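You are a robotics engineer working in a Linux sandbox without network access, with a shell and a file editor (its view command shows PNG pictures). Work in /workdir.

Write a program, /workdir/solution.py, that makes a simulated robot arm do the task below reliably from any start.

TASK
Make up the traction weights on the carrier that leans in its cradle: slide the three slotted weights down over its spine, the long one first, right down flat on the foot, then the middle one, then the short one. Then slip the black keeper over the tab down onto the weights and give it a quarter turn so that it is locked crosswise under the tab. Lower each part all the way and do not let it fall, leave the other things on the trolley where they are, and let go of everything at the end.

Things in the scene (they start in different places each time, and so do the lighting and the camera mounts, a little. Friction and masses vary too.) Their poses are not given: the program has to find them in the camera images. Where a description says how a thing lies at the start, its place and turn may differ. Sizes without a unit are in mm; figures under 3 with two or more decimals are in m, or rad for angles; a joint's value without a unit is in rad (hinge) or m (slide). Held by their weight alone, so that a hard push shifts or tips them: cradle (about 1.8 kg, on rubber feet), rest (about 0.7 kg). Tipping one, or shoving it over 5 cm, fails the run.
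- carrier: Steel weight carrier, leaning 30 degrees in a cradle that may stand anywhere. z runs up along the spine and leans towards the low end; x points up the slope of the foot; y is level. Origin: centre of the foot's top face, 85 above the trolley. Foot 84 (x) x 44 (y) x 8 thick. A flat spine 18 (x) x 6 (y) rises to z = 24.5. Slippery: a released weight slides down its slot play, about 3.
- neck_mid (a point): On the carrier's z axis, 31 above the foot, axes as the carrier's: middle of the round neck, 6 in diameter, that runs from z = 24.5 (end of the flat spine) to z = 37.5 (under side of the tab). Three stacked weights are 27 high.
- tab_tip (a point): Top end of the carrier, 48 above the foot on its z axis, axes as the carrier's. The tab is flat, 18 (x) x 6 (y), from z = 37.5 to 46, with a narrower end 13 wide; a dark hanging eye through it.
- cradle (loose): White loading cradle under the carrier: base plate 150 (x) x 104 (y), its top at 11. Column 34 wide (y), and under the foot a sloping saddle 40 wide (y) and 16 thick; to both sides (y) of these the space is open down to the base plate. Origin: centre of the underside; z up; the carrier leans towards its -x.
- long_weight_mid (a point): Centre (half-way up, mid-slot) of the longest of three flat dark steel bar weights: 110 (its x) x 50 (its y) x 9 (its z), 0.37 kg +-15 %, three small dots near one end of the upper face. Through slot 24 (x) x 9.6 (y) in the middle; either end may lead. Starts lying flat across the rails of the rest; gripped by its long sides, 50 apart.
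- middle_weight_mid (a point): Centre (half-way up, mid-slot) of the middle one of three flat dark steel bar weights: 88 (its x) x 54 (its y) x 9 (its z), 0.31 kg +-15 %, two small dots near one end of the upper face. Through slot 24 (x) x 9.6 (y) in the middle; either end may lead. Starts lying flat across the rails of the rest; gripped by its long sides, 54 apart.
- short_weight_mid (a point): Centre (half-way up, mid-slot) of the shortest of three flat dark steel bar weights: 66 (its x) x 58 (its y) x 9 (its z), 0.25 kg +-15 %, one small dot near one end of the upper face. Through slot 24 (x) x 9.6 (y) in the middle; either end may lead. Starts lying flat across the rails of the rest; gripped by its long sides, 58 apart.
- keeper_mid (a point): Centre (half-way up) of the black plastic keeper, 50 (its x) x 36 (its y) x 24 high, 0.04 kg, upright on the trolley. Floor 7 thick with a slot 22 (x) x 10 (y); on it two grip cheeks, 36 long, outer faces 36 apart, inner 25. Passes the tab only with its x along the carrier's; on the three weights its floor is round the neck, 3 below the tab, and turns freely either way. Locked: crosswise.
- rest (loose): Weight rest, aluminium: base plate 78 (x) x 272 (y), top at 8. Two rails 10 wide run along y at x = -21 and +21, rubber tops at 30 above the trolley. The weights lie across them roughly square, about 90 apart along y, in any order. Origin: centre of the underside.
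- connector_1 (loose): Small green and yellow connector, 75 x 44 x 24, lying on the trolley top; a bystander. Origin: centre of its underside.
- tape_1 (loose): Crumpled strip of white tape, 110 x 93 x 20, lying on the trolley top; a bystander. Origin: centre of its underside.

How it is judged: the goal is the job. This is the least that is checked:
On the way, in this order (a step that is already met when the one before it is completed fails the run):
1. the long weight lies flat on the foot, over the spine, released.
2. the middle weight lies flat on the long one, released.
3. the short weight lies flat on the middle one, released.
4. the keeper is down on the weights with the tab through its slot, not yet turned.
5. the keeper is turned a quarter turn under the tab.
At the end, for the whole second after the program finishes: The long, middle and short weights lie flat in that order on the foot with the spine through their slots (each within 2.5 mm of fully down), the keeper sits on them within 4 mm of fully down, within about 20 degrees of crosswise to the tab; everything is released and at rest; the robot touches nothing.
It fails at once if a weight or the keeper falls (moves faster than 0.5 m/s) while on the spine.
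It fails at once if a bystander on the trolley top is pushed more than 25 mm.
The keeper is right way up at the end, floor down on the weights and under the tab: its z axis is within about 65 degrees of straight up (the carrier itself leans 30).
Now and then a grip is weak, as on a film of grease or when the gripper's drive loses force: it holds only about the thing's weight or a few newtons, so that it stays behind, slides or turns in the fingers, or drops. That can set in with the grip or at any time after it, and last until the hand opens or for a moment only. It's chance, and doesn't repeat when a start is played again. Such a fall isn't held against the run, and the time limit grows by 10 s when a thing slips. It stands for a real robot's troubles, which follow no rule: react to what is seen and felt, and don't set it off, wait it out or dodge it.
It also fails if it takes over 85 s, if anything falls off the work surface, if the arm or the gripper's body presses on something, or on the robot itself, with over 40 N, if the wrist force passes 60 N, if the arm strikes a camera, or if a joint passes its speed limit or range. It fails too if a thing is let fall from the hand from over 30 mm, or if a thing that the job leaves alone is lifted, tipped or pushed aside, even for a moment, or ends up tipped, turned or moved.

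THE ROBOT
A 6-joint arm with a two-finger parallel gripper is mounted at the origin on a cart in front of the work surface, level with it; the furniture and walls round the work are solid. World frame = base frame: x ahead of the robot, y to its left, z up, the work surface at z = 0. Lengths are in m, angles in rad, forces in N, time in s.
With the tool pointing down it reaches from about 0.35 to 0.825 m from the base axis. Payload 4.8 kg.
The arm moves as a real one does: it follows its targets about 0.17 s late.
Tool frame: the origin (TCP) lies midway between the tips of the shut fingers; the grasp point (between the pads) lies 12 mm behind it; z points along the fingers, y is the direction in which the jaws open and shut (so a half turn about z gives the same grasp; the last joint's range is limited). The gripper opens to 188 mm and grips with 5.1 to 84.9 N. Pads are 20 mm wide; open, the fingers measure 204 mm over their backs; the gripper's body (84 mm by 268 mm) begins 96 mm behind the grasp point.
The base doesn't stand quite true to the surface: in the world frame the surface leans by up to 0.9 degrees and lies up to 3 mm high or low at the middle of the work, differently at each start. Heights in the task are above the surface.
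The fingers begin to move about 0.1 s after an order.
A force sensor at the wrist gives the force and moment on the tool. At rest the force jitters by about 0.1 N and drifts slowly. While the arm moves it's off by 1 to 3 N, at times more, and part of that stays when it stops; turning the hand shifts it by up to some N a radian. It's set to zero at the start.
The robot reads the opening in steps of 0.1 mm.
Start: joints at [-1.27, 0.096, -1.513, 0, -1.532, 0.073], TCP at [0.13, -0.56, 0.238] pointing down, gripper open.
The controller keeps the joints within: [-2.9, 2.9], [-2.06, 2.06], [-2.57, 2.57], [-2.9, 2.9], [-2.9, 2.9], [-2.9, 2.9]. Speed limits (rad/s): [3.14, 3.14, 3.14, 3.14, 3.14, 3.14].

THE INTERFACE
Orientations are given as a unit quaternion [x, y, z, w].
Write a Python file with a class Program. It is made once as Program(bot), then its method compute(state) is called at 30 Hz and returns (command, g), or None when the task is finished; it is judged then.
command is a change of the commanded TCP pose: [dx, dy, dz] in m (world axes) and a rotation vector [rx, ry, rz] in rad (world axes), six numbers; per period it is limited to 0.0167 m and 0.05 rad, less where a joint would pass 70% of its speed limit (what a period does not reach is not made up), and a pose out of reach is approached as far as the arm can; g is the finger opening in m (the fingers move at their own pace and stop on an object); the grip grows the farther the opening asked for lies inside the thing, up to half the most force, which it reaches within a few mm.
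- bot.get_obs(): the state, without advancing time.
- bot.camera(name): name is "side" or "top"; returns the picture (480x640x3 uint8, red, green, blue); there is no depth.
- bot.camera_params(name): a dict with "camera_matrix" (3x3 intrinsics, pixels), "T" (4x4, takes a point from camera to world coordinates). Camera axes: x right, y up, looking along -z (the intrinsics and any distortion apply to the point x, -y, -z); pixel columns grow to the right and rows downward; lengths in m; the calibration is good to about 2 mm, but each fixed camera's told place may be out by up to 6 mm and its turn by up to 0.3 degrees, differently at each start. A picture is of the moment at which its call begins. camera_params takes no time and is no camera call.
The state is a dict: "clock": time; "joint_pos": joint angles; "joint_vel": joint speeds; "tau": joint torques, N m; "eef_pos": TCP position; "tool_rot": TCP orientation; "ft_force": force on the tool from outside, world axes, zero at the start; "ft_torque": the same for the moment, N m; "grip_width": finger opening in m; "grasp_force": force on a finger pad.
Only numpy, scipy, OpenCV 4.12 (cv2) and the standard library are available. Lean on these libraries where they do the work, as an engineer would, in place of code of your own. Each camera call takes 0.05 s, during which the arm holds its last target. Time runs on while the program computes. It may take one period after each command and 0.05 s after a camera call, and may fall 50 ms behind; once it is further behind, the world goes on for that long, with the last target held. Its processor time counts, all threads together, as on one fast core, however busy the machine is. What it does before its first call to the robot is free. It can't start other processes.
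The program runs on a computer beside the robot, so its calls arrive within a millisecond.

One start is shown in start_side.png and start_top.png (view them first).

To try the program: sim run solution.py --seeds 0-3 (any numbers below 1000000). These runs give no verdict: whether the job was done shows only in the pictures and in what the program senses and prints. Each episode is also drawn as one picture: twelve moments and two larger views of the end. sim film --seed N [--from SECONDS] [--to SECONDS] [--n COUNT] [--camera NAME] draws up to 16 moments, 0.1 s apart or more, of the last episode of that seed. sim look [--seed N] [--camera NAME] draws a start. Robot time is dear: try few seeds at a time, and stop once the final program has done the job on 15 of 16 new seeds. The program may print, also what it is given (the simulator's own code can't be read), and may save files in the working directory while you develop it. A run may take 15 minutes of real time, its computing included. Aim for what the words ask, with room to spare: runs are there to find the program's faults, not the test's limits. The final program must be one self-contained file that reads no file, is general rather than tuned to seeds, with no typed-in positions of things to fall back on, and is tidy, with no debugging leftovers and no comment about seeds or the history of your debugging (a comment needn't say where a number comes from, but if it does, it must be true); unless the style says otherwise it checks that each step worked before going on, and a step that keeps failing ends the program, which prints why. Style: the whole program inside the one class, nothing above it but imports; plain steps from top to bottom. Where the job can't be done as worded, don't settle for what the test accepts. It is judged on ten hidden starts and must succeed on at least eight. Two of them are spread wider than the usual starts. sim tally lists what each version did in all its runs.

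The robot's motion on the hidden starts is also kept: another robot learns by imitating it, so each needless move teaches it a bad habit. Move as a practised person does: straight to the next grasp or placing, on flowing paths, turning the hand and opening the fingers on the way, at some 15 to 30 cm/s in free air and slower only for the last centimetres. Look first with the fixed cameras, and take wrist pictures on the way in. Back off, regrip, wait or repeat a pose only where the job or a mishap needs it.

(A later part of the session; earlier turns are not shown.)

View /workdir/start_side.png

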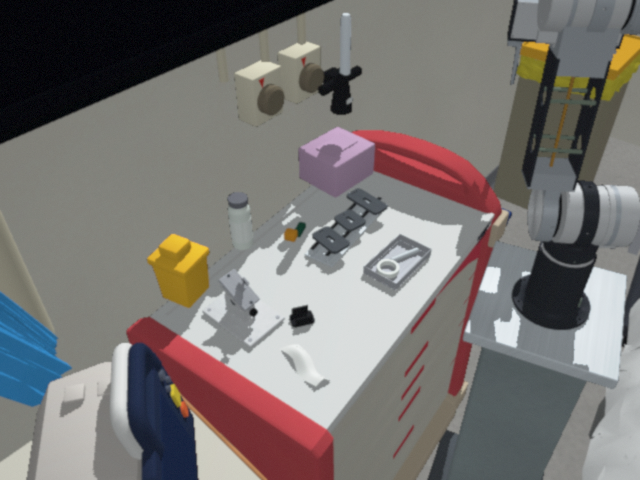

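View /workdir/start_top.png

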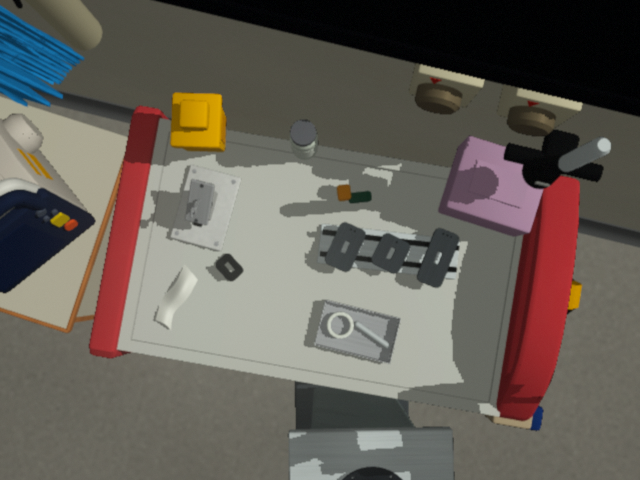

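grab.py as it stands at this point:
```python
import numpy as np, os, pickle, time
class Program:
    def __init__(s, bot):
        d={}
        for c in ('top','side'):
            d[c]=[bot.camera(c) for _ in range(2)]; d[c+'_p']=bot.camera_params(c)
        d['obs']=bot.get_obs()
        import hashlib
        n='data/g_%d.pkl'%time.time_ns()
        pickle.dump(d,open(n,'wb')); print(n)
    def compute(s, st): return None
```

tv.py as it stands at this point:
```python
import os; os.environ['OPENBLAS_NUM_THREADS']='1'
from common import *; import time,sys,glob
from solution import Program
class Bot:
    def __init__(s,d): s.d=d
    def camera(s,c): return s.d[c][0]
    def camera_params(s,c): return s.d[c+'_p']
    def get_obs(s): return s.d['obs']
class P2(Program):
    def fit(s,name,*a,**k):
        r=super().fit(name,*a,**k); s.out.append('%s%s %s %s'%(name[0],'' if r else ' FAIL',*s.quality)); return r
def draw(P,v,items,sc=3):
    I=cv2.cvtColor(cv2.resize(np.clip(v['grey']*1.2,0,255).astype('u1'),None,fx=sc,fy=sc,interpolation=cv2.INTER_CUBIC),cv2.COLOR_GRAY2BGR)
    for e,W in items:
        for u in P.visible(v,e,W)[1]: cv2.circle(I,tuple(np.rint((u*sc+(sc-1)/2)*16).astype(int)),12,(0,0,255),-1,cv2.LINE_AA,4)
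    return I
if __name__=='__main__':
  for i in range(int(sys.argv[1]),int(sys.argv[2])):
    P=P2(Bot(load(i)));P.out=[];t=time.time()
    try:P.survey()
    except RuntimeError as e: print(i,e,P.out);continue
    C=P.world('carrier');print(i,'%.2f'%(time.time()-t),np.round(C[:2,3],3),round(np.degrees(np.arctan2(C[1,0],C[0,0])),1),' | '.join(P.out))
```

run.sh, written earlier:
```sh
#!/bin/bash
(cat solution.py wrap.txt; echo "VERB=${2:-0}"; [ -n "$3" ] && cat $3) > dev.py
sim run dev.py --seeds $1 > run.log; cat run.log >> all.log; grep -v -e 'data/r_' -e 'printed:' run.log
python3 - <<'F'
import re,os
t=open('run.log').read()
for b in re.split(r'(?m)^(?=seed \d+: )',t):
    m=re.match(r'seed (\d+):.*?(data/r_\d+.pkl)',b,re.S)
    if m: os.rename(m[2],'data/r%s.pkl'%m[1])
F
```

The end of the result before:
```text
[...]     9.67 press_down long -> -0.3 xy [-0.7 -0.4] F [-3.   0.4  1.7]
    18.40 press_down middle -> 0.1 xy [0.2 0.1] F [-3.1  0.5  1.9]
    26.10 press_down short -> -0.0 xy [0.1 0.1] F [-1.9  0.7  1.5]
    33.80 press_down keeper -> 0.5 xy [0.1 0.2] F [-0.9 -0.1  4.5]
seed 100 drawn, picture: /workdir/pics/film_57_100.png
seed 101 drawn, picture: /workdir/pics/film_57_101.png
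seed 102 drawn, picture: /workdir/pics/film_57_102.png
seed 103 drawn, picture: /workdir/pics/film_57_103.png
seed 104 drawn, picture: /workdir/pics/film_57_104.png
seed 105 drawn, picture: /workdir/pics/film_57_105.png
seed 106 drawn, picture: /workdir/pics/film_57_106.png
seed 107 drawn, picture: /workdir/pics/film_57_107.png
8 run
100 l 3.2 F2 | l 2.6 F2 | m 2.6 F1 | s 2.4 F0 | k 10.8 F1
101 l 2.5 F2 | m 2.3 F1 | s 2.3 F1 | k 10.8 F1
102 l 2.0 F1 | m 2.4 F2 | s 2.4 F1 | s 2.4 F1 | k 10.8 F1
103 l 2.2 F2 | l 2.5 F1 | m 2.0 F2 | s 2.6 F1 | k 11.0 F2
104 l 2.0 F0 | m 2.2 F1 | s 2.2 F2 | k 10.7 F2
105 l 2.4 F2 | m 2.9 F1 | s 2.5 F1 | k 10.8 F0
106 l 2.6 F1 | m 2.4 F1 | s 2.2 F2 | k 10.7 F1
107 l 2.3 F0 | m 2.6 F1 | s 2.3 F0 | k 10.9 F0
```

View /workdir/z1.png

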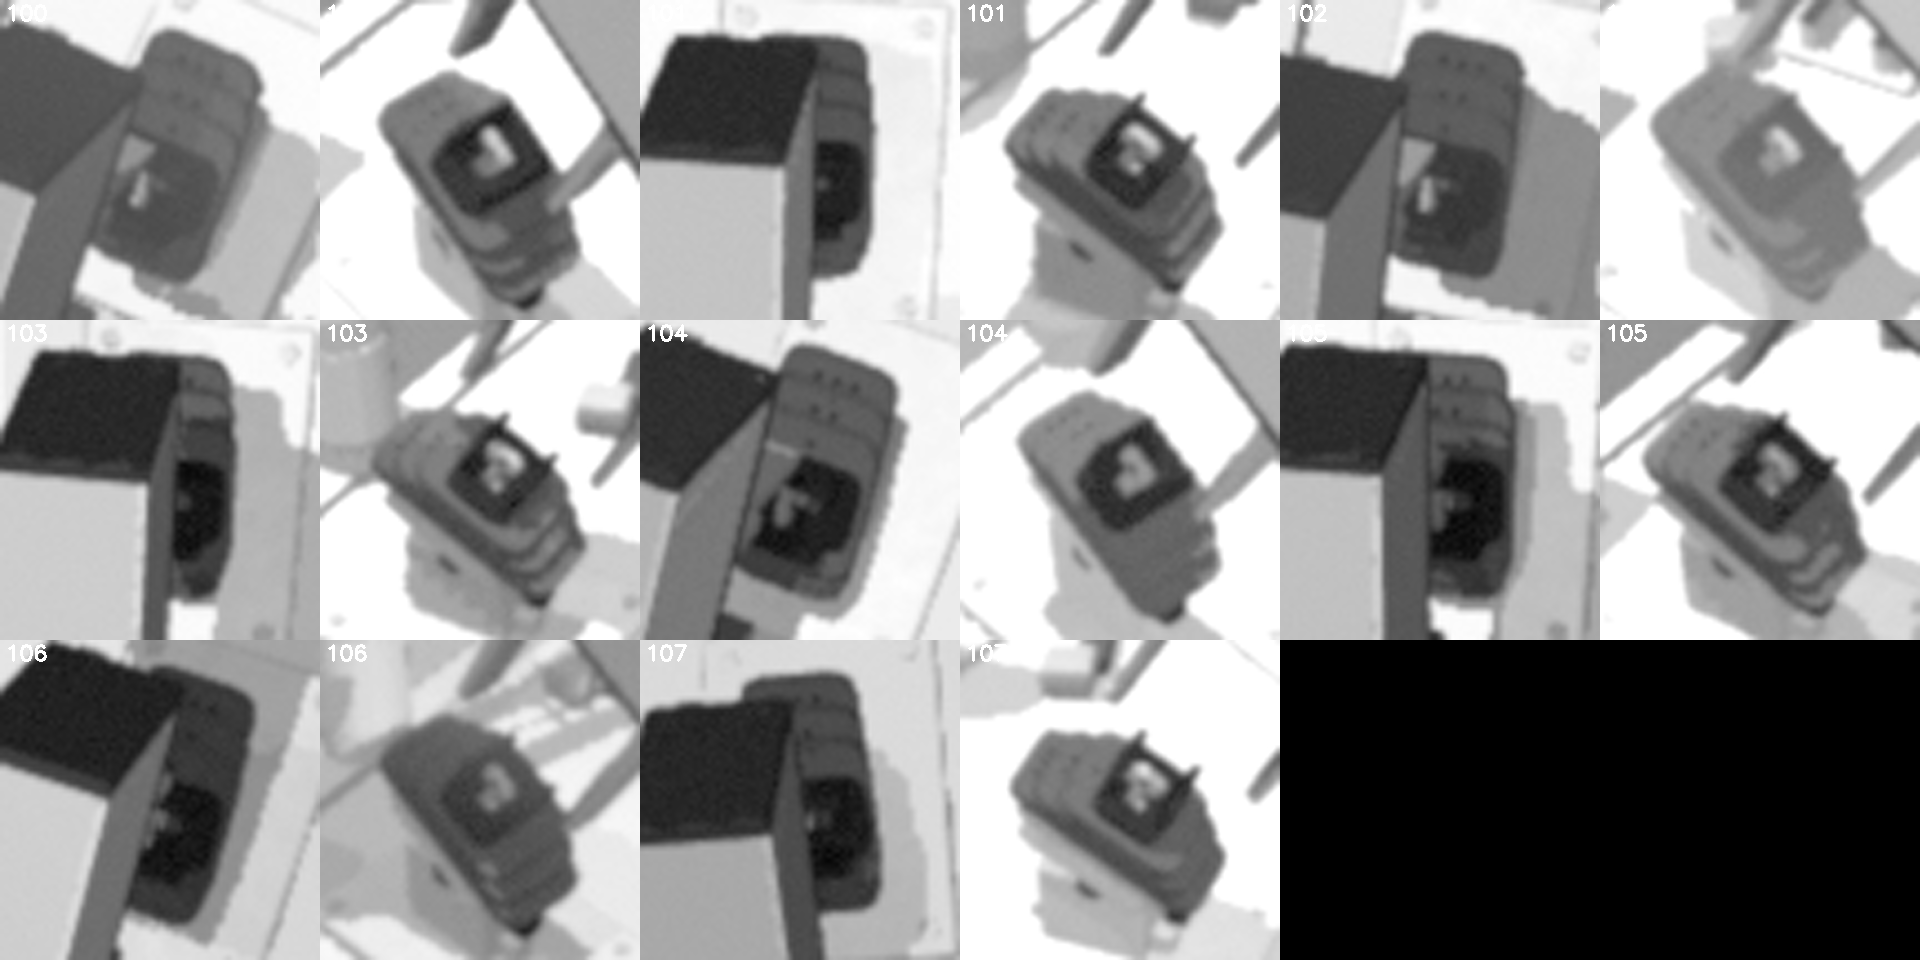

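```bash
cd /workdir; sim run grab.py --seeds 24-83 > grab.log; python3 - <<'E'
import re,os
for m in re.finditer(r'seed (\d+):.*?(data/g_\d+.pkl)',open('grab.log').read(),re.S): os.rename(m[2],'data/s%s.pkl'%m[1])
E
cat > t7.py <<'E'
from tv import *
exec(open('t5.py').read().split('o=[]')[0])
o=[]
for i in list(range(24,84))+[100]:
    if i<100: P=P2(Bot(load(i)))
    else:
        V=pickle.load(open('data/r100.pkl','rb'))[1];P=P2(Bot(load(0)));P.pose.update(top=V[0][6]['top'],side=V[0][6]['side']);v=[mk(*x[2:6]) for x in V[:2]];P.look=lambda:v
    P.out=[]
    try:P.survey()
    except RuntimeError as e: print(i,e,P.out);continue
    q=min(float(x) for s in P.out for x in s.split('[')[1].split(']')[0].split(','))
    if q<.47 or len(P.out)>5: print(i,P.out)
    I=draw(P,P.look()[0],[(n,P.world(n)) for n in (*P.SIZE,'carrier')],2)[260:720,280:960];I=cv2.resize(I,(272,184),interpolation=cv2.INTER_AREA);cv2.putText(I,str(i),(5,20),0,.6,(255,0,0),2);o.append(I)
    if i==100: cv2.imwrite('z2.png',draw(P,P.look()[0],[(n,P.world(n)) for n in (*P.SIZE,'carrier')],4)[600:1400,600:1900])
while len(o)%7:o.append(o[0]*0)
cv2.imwrite('z1.png',cv2.vconcat([cv2.hconcat(o[i:i+7]) for i in range(0,len(o),7)]))
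E
python3 t7.py
python3 - <<'E'
import pickle,numpy as np,cv2
I=np.full((600,1800,3),255,'u1')
for j,s in enumerate((106,105)):
    L=pickle.load(open('data/r%d.pkl'%s,'rb'))[0];t=np.array([l[0]['clock'] for l in L]);p=np.array([l[0]['eef_pos'] for l in L]);v=np.linalg.norm(np.gradient(p,t,axis=0),axis=1)
    for y,c in((v*600,(0,0,255)),(p[:,2]*1000,(255,0,0)),(np.array([l[0]['grip_width'] for l in L])*1000,(0,160,0))): cv2.polylines(I,[np.c_[t*45,290+300*j-y].astype('i4')],0,c,1,cv2.LINE_AA)
    for h in(0,.15,.3): cv2.line(I,(0,int(290+300*j-h*600)),(1800,int(290+300*j-h*600)),(200,200,200))
cv2.imwrite('z3.png',I)
E
```

View /workdir/z1.png

View /workdir/z2.png

View /workdir/z3.png

```text
25 ['l [0.8, 0.59] 1.3', 'm [0.81, 0.54] 3.5', 's [0.76, 0.56] 0.3', 'k [0.9, 0.87] 1.6', 'c [0.49, 0.45] 2.7']
52 ['l [0.88, 0.61] 1.1', 'm [0.87, 0.66] 1.1', 's [0.83, 0.64] 2.7', 'k [0.86, 0.71] 4.6', 'c [0.73, 0.45] 2.5']
100 ['l [0.64, 0.64] 2.9', 'm [0.7, 0.55] 4.2', 's FAIL [0.34, 0.35] 1.4', 's [0.67] 7.2', 'k [0.81, 0.59] 1.1', 'c [0.63, 0.64] 0.9']
```

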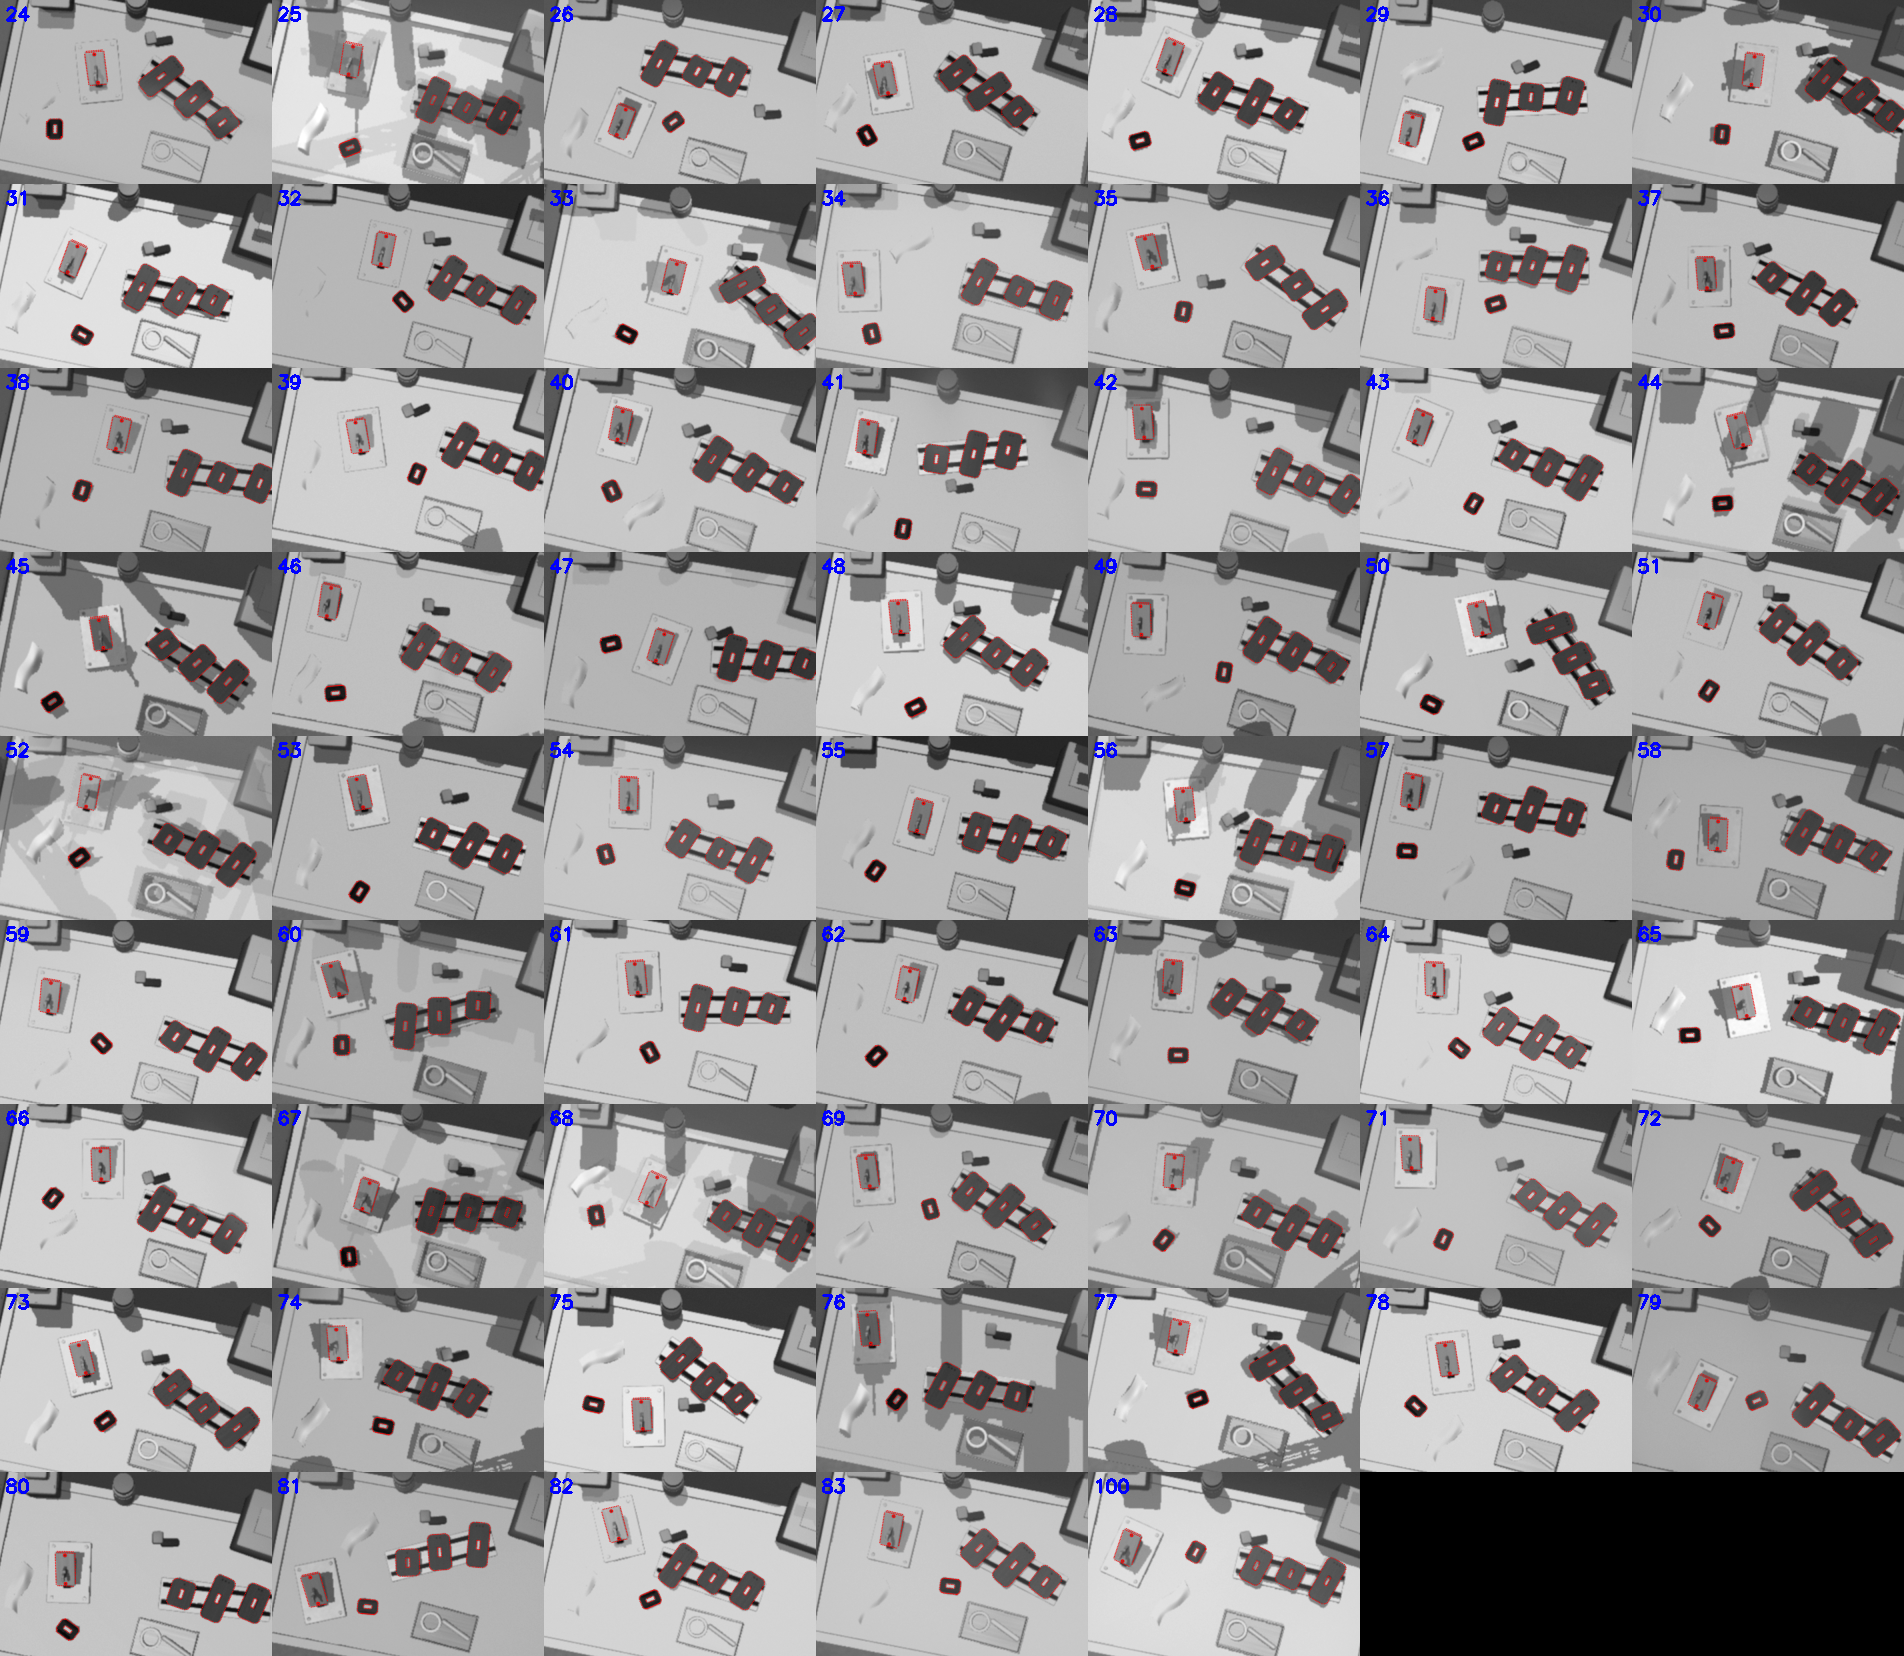

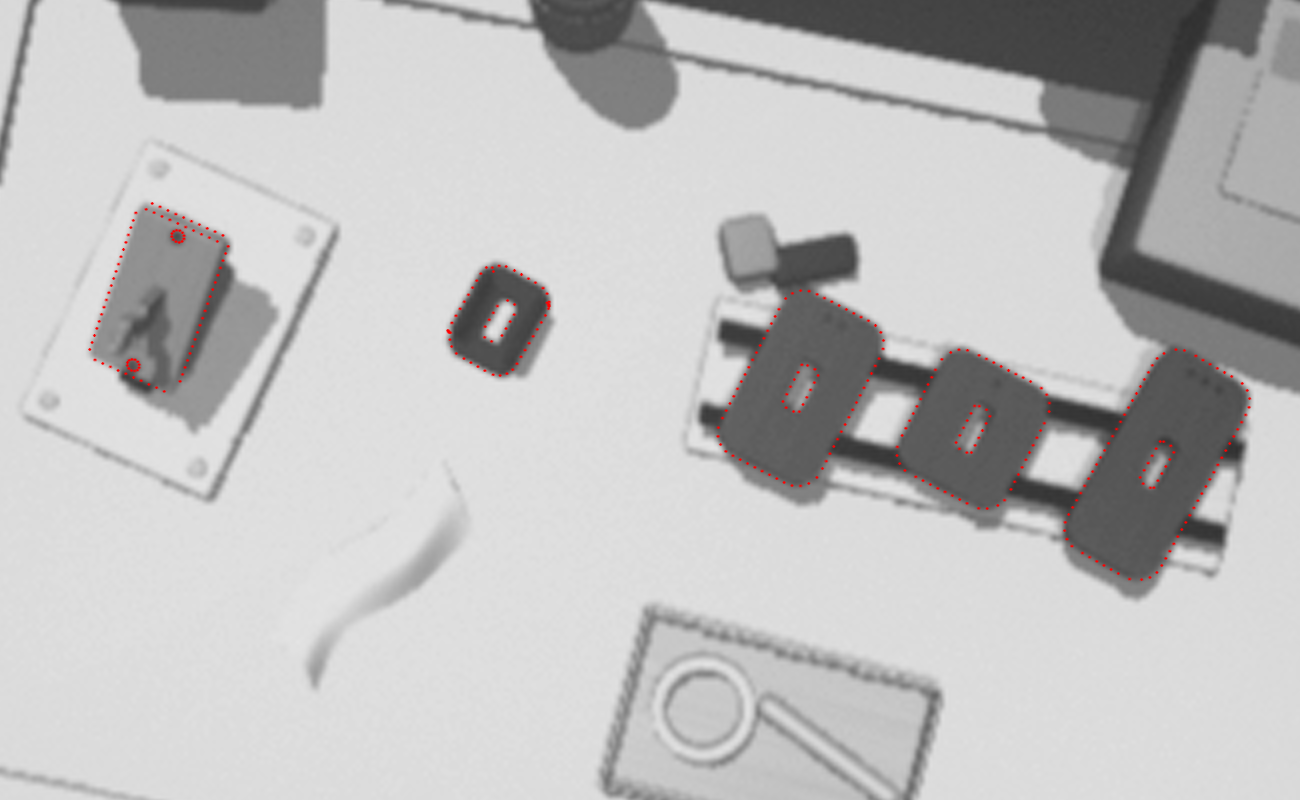

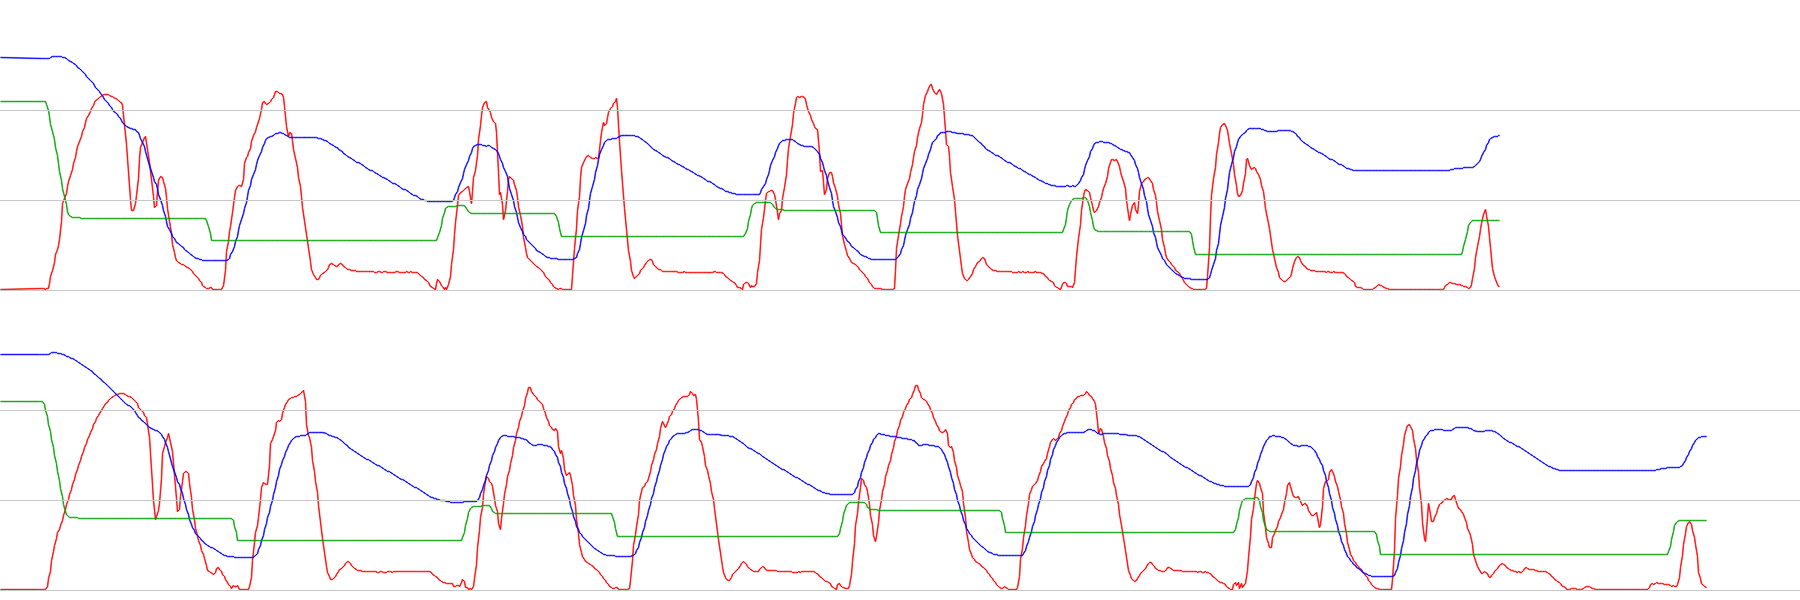

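```bash
cd /workdir && cat -n solution.py | sed -n 1,400p
```

```bash
cd /workdir && cat -n solution.py | sed -n '401,$p'
```

```bash
cd /workdir && cat run.sh wrap.txt d1.txt d2.txt ends.py ed.py tv.py; sim tally
```

```text
     1	import itertools
     2	
     3	import cv2
     4	import numpy as np
     5	from scipy.spatial.transform import Rotation
     6	
     7	
     8	class Program:
     9	    """Stacks three slotted weights on a leaning carrier and locks them with the keeper.
    10	
    11	    Edge models of the things and of the hand's own body are fitted to the pictures of both cameras.
    12	    One Kalman filter holds all poses, so every sight of the hand also corrects the cameras' told places.
    13	    The steps of the job are generators that yield one command per period.
    14	    """
    15	
    16	    # Length, width and height of the parts, in the order in which they go on.
    17	    SIZE = {"long": (0.110, 0.050, 0.009), "middle": (0.088, 0.054, 0.009),
    18	            "short": (0.066, 0.058, 0.009), "keeper": (0.050, 0.036, 0.024)}
    19	    WEIGHTS = ("long", "middle", "short")
    20	    SEAT = {"long": 0.0, "middle": 0.009, "short": 0.018, "keeper": 0.027}  # under side above the foot
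    21	    SHOULDER, TAB_TIP = 0.0245, 0.048
    22	    RAIL_TOP, FOOT_HEIGHT, FOOT_DOT, LEAN = 0.030, 0.085, 0.036, np.radians(30)
    23	    # Boxes just inside the keeper's cheeks and floor, and the turns and centre heights in which it can rest.
    24	    KEEPER_BOXES = 1e-3 * np.array([[(-17.5, 13, -11), (17.5, 17.5, 11.5)], [(-17.5, -17.5, -11), (17.5, -13, 11.5)],
    25	                                    [(-21, 6, -11.5), (21, 14, -5.5)], [(-21, -14, -11.5), (21, -6, -5.5)],
    26	                                    [(12, -10, -11.5), (24, 10, -5.5)], [(-24, -10, -11.5), (-12, 10, -5.5)]])
    27	    KEEPER_RESTS = (((0, 0, 0), 0.012), ((np.pi, 0, 0), 0.012), ((np.pi / 2, 0, 0), 0.018), ((0, 1.96, 0), 0.021))
    28	    # Tilts in degrees at which a part can hang by the upper end of its slot: on the shoulder, and on the tab.
    29	    HANGS = {"long": (15, 22, 28), "middle": (12, 18), "short": (8,), "keeper": ()}
    30	    HOOKS = (10, 20, 30, 40, 50)
    31	    FRAMES = ("top", "side", "surface", "hand", "carrier", "long", "middle", "short", "keeper")
    32	    START, START_YAW = (0.13, -0.56, 0.2387), -1.343  # the arm's commanded pose at the start
    33	    PERIOD, LAG = 1 / 30, 0.19
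    34	    FIRM, TRIES = 38, 6  # pad force of a sound grip; tries for each part
    35	    # Where to try, in mm along and across the slot, if a part catches; one that slid has gone down the slope.
    36	    SEARCH = ((0, 0), (0, 2), (0, -2), (3.5, 0), (-3.5, 0), (0, 4), (0, -4),
    37	              (3.5, 2.5), (3.5, -2.5), (-3.5, 2.5), (-3.5, -2.5), (-7, 0))
    38	    SEARCH_IF_SLID = ((1.5, 0), (5, 0), (8, 0))
    39	
    40	    def __init__(self, bot):
    41	        cv2.setNumThreads(1)
    42	        self.bot = bot
    43	        self.edges = {name: self.part_edges(name) for name in self.SIZE}
    44	        self.edges.update(carrier=self.carrier_edges(), hand=self.hand_edges())
    45	        self.edges["cradle"] = np.vstack([self.edges["carrier"], self.cradle_edges()])
    46	
    47	        self.pose, self.lens, self.cov = {}, {}, np.eye(6 * len(self.FRAMES))
    48	        for camera in ("top", "side"):
    49	            params = bot.camera_params(camera)
    50	            self.lens[camera] = np.array(params["camera_matrix"])
    51	            self.believe(camera, np.array(params["T"]), [3.5] * 3, [0.17] * 3)
    52	        self.believe("surface", self.frame((0.55, 0, 0)), [0.01, 0.01, 2], [0.4, 0.4, 0.01])
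    53	
    54	        self.state = bot.get_obs()
    55	        self.base = self.goal = self.wanted = self.sent = self.pointing_down(self.START, self.START_YAW)
    56	        self.moves, self.track, self.forces = [], [], []
    57	        self.trim, self.calm = np.zeros(6), 0  # calm: periods since the last move began
    58	        self.free = np.zeros(3)  # the wrist force with nothing touched
    59	        self.held, self.held_width = np.eye(4), 0.0  # the part's pose in the tool frame, and the opening on it
    60	        self.slid = False  # whether the grip has faltered since the fingers closed
    61	        self.hindered = 0  # how often a finger found no room beside the present part
    62	        self.opening = self.state["grip_width"]
    63	        self.dropped = False  # whether a fallen part may have knocked others aside
    64	        self.keeper_start = None
    65	        self.steps = self.job()
    66	
    67	    def compute(self, state):
    68	        self.state = state
    69	        self.forces = self.forces[-7:] + [np.array(state["ft_force"])]
    70	        self.slid = self.slid or state["grasp_force"] < self.FIRM or abs(state["grip_width"] - self.held_width) > 0.0005
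    71	        try:
    72	            return next(self.steps, None)
    73	        except RuntimeError as reason:
    74	            print("Stopped:", reason)
    75	            return None
    76	
    77	    # ------------------------------------------------------------------ the job
    78	
    79	    def job(self):
    80	        self.survey()
    81	        for name in self.SIZE:
    82	            self.hindered = 0
    83	            for attempt in range(self.TRIES):
    84	                if name == "keeper" and self.world(name)[2, 2] < 0.7 and not self.on_spine(self.world(name)):
    85	                    trouble = yield from self.tip_keeper()
    86	                else:
    87	                    trouble = ((yield from self.pick(name, attempt))
    88	                               or (yield from self.carry(name))
    89	                               or (yield from self.thread(name))
    90	                               or (name == "keeper" and (yield from self.lock())))
    91	                if not trouble:
    92	                    yield from self.release(name)
    93	                    break
    94	                print(f"{name}: {trouble}")
    95	                yield from self.recover(name)
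    96	                if self.is_home(name):
    97	                    break
    98	            else:
    99	                raise RuntimeError(f"'{name}' is not in place after {self.TRIES} tries")
   100	        yield from self.follow()
   101	        yield from self.settle()
   102	
   103	    def survey(self):
   104	        """Finds the parts and the carrier before the arm comes into view."""
   105	        views = self.look()
   106	        found = [self.part_candidates(views[0], name, self.RAIL_TOP) for name in self.WEIGHTS]
   107	        rows = [row for row in itertools.product(*found) if self.lie_in_a_row([pose for _, pose in row])]
   108	        if not rows:
   109	            raise RuntimeError("no row of three weights is in sight")
   110	        row = max(rows, key=lambda row: sum(score for score, _ in row))
   111	        keeper = max(self.part_candidates(views[0], "keeper", 0.0), key=lambda item: item[0])
   112	        poses = [pose for _, pose in (*row, keeper)] + [self.find_carrier(views)]
   113	        to_surface = np.linalg.inv(self.pose["surface"])
   114	        for name, pose in zip((*self.SIZE, "carrier"), poses):
   115	            self.believe(name, to_surface @ pose, [10, 10, 0.2], [0.1, 0.1, 5])
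   116	            if not (self.fit(name, views) or self.fit(name, views[:1])):
   117	                raise RuntimeError(f"cannot make out '{name}' in the pictures")
   118	        self.keeper_start = self.pose["keeper"]
   119	
   120	    def pick(self, name, attempt):
   121	        """Flows in over the part and grips it. The first time, the cameras are checked on the way."""
   122	        first = name == "long" and attempt == 0
   123	        width = self.SIZE[name][1]
   124	        yield from self.come_over(self.grasp_pose(name), width)
   125	        if first:
   126	            yield from self.sight_hand()
   127	        if self.dropped and attempt == 0 and not self.find_where_it_lay(name):
   128	            return "it is no longer where it lay"
   129	        gently = self.dropped and attempt > 0
   130	        yield from self.come_down(self.grasp_pose(name), gently)
   131	        if first:
   132	            yield from self.sight_hand()
   133	        trouble = yield from self.grip(self.grasp_pose(name), width, gently)
   134	        self.take_in_hand(name)
   135	        return trouble
   136	
   137	    def come_over(self, grasp, width):
   138	        """Opens the fingers and travels to the line of approach, high enough to clear what is on the way."""
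   139	        self.opening = width + (0.012 if self.hindered else 0.022)
   140	        rise = np.clip(self.goal[2, 3], 0.09, 0.14) - grasp[2, 3]
   141	        self.move(grasp @ self.frame((0, 0, -max(rise, 0.06))))
   142	        yield from self.follow(0.7)
   143	
   144	    def come_down(self, grasp, gently):
   145	        self.move(grasp @ self.frame((0, 0, -0.07 if gently else -0.025)), speed=0.12)
   146	        yield from self.follow(0.8 if gently else 0.45)
   147	
   148	    def grip(self, grasp, width, gently):
   149	        """Goes the last centimetres, feeling for anything under the fingers, and closes them."""
   150	        self.move(grasp, seconds=2.4 if gently else 1.0)
   151	        self.free = self.force(8)
   152	        if not (yield from self.follow(stop=self.held_up)):
   153	            self.halt(self.tool(self.state))
   154	            if np.linalg.norm(self.goal[:3, 3] - grasp[:3, 3]) > 0.004:
   155	                self.hindered += 1
   156	                return "a finger landed on something"
   157	            self.move(self.goal @ self.frame((0, 0, -0.001)), seconds=0.2)
   158	        yield from self.settle()
   159	        self.opening, firm_periods = width - 0.012, 0
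   160	        for _ in range(25):
   161	            yield self.command()
   162	            firm_periods += self.state["grasp_force"] > self.FIRM and abs(self.state["grip_width"] - width) < 0.003
   163	            if firm_periods == 2:
   164	                return None
   165	        return "no firm grip"
   166	
   167	    def carry(self, name):
   168	        """Lifts the part and leans it over the tab. If the grip falters at the start, puts it back."""
   169	        if self.threaded(name):
   170	            return None
   171	        taken = self.goal
   172	
   173	        def failing():
   174	            early = np.linalg.norm(self.state["eef_pos"] - taken[:3, 3]) < 0.03
   175	            return not self.holding(name) or (self.slid and early)
   176	
   177	        hover = self.place_pose(name, self.TAB_TIP + 0.028)
   178	        lift = 0.04 * self.spine()[:3, 2] if self.on_spine(taken) else (0, 0, hover[2, 3] - taken[2, 3])
   179	        lifted = self.frame(lift) @ taken
   180	        near = np.linalg.norm(hover[:2, 3] - taken[:2, 3]) < 0.2
   181	        self.move(lifted, seconds=0.8 if near else 1.1)
   182	        if (yield from self.follow(0.55 if near else 0.3, failing)):
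   183	            self.move(hover)
   184	            if (yield from self.follow(0.95, failing)):
   185	                yield from self.sight_hand()
   186	                return None
   187	        self.halt(self.wanted)
   188	        if self.holding(name):
   189	            self.move(self.frame((0, 0, 0.003)) @ taken, speed=0.06)
   190	            if (yield from self.follow(stop=lambda: not self.holding(name))):
   191	                yield from self.settle()
   192	                return "the grip faltered, so it was put back"
   193	        return "it slipped from the fingers"
   194	
   195	    def thread(self, name):
   196	        """Lowers the part over the tab and down the spine. If it catches, tries a little to each side."""
   197	        run_up = self.TAB_TIP + 0.016  # the arm wobbles as it sets off and runs true by the time it meets the tab
   198	        start = min(self.height(name, self.goal) + 0.002, run_up)
   199	        if abs(self.held[2, 0]) > 0.08:
   200	            start = max(start, self.SHOULDER + 0.002)
   201	        centre, tried, catches_below = np.zeros(2), [], 0
   202	        while True:
   203	            offsets = [o for o in (self.SEARCH_IF_SLID if self.slid else ()) + self.SEARCH if o not in tried]
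   204	            if not offsets:
   205	                raise RuntimeError(f"'{name}' will not go over the tab")
   206	            tried.append(offsets[0])
   207	            aim = centre + np.multiply(offsets[0], 1e-3)
   208	            self.move(self.place_pose(name, start, aim), seconds=0.45)
   209	            yield from self.follow(0.6 if start == run_up else 1.0)
   210	            if start == run_up:
   211	                self.free = self.force(8)
   212	            height = yield from self.press_down(name, 0.030 if start == run_up else 0.020)
   213	            if not self.holding(name):
   214	                return "it slipped from the fingers"
   215	            if height is None or height < self.SEAT[name] - 0.003:
   216	                return "no seat was felt"
   217	            # A part that slid hangs lower in the fingers. The short weight's seat is close under the shoulder.
   218	            if height < self.SEAT[name] + ((0.006 if self.slid else 0.004) if name == "short" else 0.009):
   219	                return None
   220	
   221	            if height > self.TAB_TIP - 0.004:
   222	                back = self.TAB_TIP + 0.026 - height
   223	                start = run_up
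   224	            elif name == "keeper" or catches_below == 4:
   225	                return "it stopped short of its seat"
   226	            else:
   227	                centre, tried = (centre, tried) if catches_below else (aim, [(0, 0)])
   228	                back, start, catches_below = 0.003, height + 0.003, catches_below + 1
   229	            self.move(self.frame(max(back, 0.003) * self.spine()[:3, 2]) @ self.goal, speed=0.06)
   230	            yield from self.follow()
   231	
   232	    def press_down(self, name, top_speed):
   233	        """Creeps down the spine, giving way sideways. Returns the height at which the part met resistance."""
   234	        axes, self.calm = self.spine()[:3, :3], 0
   235	        while self.holding(name):
   236	            push, height = (self.force() - self.free) @ axes, self.height(name, self.tool(self.state))
   237	            if push[2] > 4:
   238	                self.halt(self.tool(self.state))
   239	                return height
   240	            left = self.height(name, self.goal) - self.SEAT[name]
   241	            if left < -0.006:
   242	                return None
   243	            sideways = self.give_way(push[:2], 2) * (height < self.TAB_TIP + 0.002)
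   244	            self.nudge(axes @ np.r_[sideways, -np.interp(left, (0.001, 0.006), (0.010, top_speed))] * self.PERIOD)
   245	            yield self.command()
   246	        return None
   247	
   248	    def lock(self):
   249	        """Turns the keeper about the neck until it lies crosswise, giving way to any pressure on it."""
   250	        spine = self.spine()
   251	        axes = spine[:3, :3]
   252	        self.nudge(0.001 * axes[:, 2])
   253	        seated = np.linalg.inv(spine) @ self.goal
   254	        yaw = self.yaw(seated @ self.held)
   255	        turn = np.copysign(np.pi / 2, self.state["joint_pos"][5] if abs(yaw) < 0.3 else yaw) - yaw
   256	        self.move(spine @ self.frame(turn=(0, 0, turn)) @ seated, seconds=1.8)
   257	        free_twist = self.state["ft_torque"] @ axes[:, 2]
   258	        while self.moves:
   259	            if not self.holding("keeper") or abs(self.state["ft_torque"] @ axes[:, 2] - free_twist) > 0.6:
   260	                return "it did not turn freely"
   261	            self.nudge(self.give_way(self.force() - self.free, 4) * self.PERIOD)
   262	            yield self.command()
   263	        yield from self.settle()
   264	        return None if self.holding("keeper") else "it slipped while being turned"
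   265	
   266	    def release(self, name):
   267	        """Opens the fingers and draws the hand straight back."""
   268	        on_spine = self.on_spine(self.goal)
   269	        self.opening = max(self.SIZE[name][1], min(self.state["grip_width"], self.opening + 0.012))
   270	        self.opening += 0.034 if on_spine else 0.022
   271	        for _ in range(20):
   272	            yield self.command()
   273	            if self.state["grip_width"] > self.opening - 0.015:
   274	                break
   275	        high = 0.155 if np.linalg.norm(self.goal[:2, 3] - self.spine()[:2, 3]) < 0.15 else 0.11
   276	        self.move(self.goal @ self.frame((0, 0, max(0.0, high - self.goal[2, 3]) / self.goal[2, 2])), speed=0.12)
   277	        yield from self.follow(0.6)
   278	
   279	    # ------------------------------------------------------------------ mishaps
   280	
   281	    def recover(self, name):
   282	        """Lets go, clears the view no more than it must, and finds the part again."""
   283	        tool, lay = self.tool(self.state), self.world(name)
   284	        place, at_spine = tool[:3, 3], self.on_spine(tool)
   285	        stayed = np.linalg.norm(place - lay[:3, 3]) < 0.04 and lay[2, 2] > 0.95
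   286	        self.halt(self.wanted if self.moves else self.goal)
   287	        yield from self.release(name)
   288	        if stayed:
   289	            yield from self.follow()
   290	            if self.find_where_it_lay(name):
   291	                return
   292	        for swing, needed in ((0.6, 1.45), (1.1, 1.4)):
   293	            bearing = max(np.arctan2(place[1], place[0]) - swing, -1.2)
   294	            self.move(self.pointing_down((0.42 * np.cos(bearing), 0.42 * np.sin(bearing), 0.2), bearing))
   295	            yield from self.follow()
   296	            if self.find_anywhere(name, 0.4 if at_spine else 0.15) > needed:
   297	                self.dropped = self.dropped or not self.on_spine(self.world(name))
   298	                return
   299	        raise RuntimeError(f"'{name}' is lost or lies so that it cannot be taken")
   300	
   301	    def tip_keeper(self):
   302	        """Rolls a toppled keeper 60 degrees towards upright and lowers it where it first stood.
   303	
   304	        Let go there, it settles on the next face: from a cheek or an end on its floor, from upside down on an end.
   305	        """
   306	        keeper = self.world("keeper")
   307	        on_cheek = abs(keeper[2, 1]) > 0.5
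   308	        width = self.SIZE["keeper"][0 if on_cheek else 1]
   309	        across = keeper[:3, 0 if on_cheek else 1]
   310	        pivot = keeper[:3, 3] - (0.0085 if on_cheek else 0) * keeper[:3, 2]
   311	        bearing = np.arctan2(pivot[1], pivot[0])
   312	        level = self.pointing_down(pivot, bearing + (np.arctan2(across[1], across[0]) - bearing) % np.pi - np.pi / 2)
   313	        righting = np.cross(keeper[:3, 2], (0, 0, 1)) @ level[:3, 1]
   314	        roll = np.sign(righting) if abs(righting) > 0.3 else -1
   315	
   316	        def rolled(pose, degrees):
   317	            return pose @ self.frame(turn=(0, roll * np.radians(degrees), 0)) @ self.frame((0, 0, 0.005))
   318	
   319	        def room(pose):
   320	            """How far the leaning hand keeps off the carrier, and the wrist within easy reach."""
   321	            body = pose[:3, 3] - 0.15 * pose[:3, 2] + np.linspace(-0.134, 0.134, 7)[:, None] * pose[:3, 1]
   322	            reach = np.hypot(*(pose[:2, 3] - 0.37 * pose[:2, 2]))
   323	            return min(np.linalg.norm(body[:, :2] - self.spine()[:2, 3], axis=1).min() - 0.1,
   324	                       reach - 0.31, 0.75 - reach, 0.04)
   325	
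   326	        grasp = rolled(level, -15)
   327	        yield from self.come_over(grasp, width)
   328	        yield from self.come_down(grasp, gently=True)
   329	        trouble = yield from self.grip(grasp, width, gently=True)
   330	        if trouble:
   331	            return trouble
   332	
   333	        spot = (self.pose["surface"] @ self.keeper_start)[:3, 3] + (0, 0, 0.005 if on_cheek else 0.019)
   334	        tipped = max((rolled(self.pointing_down(spot, np.arctan2(spot[1], spot[0]) + yaw), 45)
   335	                      for yaw in np.radians(np.arange(-90, 91, 15))),
   336	                     key=lambda pose: room(pose) - 0.005 * np.linalg.norm(self.difference(pose, grasp)))
   337	        lift = self.frame((0, 0, 0.02 if np.linalg.norm(spot - pivot) < 0.05 else 0.12))
   338	        for pose in (lift @ grasp, lift @ tipped):
   339	            self.move(pose)
   340	            yield from self.follow(0.75)
   341	        self.move(tipped, speed=0.12)
   342	        yield from self.follow()
   343	        yield from self.settle()
   344	        return "it had toppled and was tipped towards upright"
   345	
   346	    # ------------------------------------------------------------------ poses and checks
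   347	
   348	    def spine(self):
   349	        """The carrier's own frame in the world."""
   350	        return self.world("carrier") @ self.frame(turn=(0, -self.LEAN, 0))
   351	
   352	    def grasp_pose(self, name):
   353	        """Fingers across the part's long sides, turned the nearer way to the carrier, tips clear of the surface."""
   354	        part = self.world(name)
   355	        if part[:3, 0] @ self.world("carrier")[:3, 0] < 0:
   356	            part = part @ self.frame(turn=(0, 0, np.pi))
   357	        if self.on_spine(part):
   358	            part = part @ self.frame(turn=(0, np.arcsin(part[:3, 0] @ self.spine()[:3, 2]), 0))
   359	        along = (0, 1, -1)[self.hindered % 3] * (self.SIZE[name][0] / 2 - 0.02)
   360	        grasp = part @ self.frame((along, 0, -0.001 if name == "keeper" else -0.002), (np.pi, 0, 0))
   361	        spread = (0.01, self.SIZE[name][1] / 2 + 0.017)
   362	        lowest = (np.linalg.inv(self.pose["surface"]) @ grasp)[2, 3] - np.abs(grasp[2, :2]) @ spread
   363	        return grasp @ self.frame((0, 0, min(0.0, lowest - 0.001)))
   364	
   365	    def take_in_hand(self, name):
   366	        """The jaws centre and square the part; along the pads it stays where it lay."""
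   367	        held = np.linalg.inv(self.tool(self.state)) @ self.world(name)
   368	        pitch = np.arctan2(held[0, 2], -held[2, 2])
   369	        self.held = self.frame(held[:3, 3] * (1, 0, 1), (0, -pitch, 0)) @ self.frame(turn=(np.pi, 0, 0))
   370	        self.held_width, self.slid = self.state["grip_width"], False
   371	
   372	    def place_pose(self, name, height, offset=(0, 0)):
   373	        """The tool pose that holds the part's under side this high on the spine."""
   374	        centre = (*offset, height + self.SIZE[name][2] / 2)
   375	        yaw = self.yaw(np.linalg.inv(self.spine()) @ self.world(name))
   376	        part_turned = name == "keeper" and self.threaded(name) and abs(yaw) > 0.3
   377	        return self.spine() @ self.frame(centre, (0, 0, yaw if part_turned else 0)) @ np.linalg.inv(self.held)
   378	
   379	    def height(self, name, tool):
   380	        """How high on the spine the held part's under side is with the tool at this pose."""
   381	        return (np.linalg.inv(self.spine()) @ tool @ self.held)[2, 3] - self.SIZE[name][2] / 2
   382	
   383	    def on_spine(self, pose):
   384	        x, y, z = (np.linalg.inv(self.spine()) @ pose)[:3, 3]
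   385	        return np.hypot(x, y) < 0.025 and -0.01 < z < self.TAB_TIP + 0.015
   386	
   387	    def threaded(self, name):
   388	        """Whether the part was last seen with its whole slot below the tab, not merely hooked on it."""
   389	        part = self.world(name)
   390	        local = np.linalg.inv(self.spine()) @ part
   391	        slot_end = local[2, 3] + 0.012 * abs(local[2, 0]) - self.SIZE[name][2] / 2 * local[2, 2]
   392	        return self.on_spine(part) and slot_end < 0.036
   393	
   394	    def is_home(self, name):
   395	        """Whether the part was last seen flat and right down on the spine, and the keeper also crosswise."""
   396	        local = np.linalg.inv(self.spine()) @ self.world(name)
   397	        down = abs(local[2, 3] - self.SIZE[name][2] / 2 - self.SEAT[name]) < 0.002 and local[2, 2] > 0.998
   398	        return self.threaded(name) and down and (name != "keeper" or abs(self.yaw(local)) > 1.4)
   399	
   400	    def held_up(self):
```

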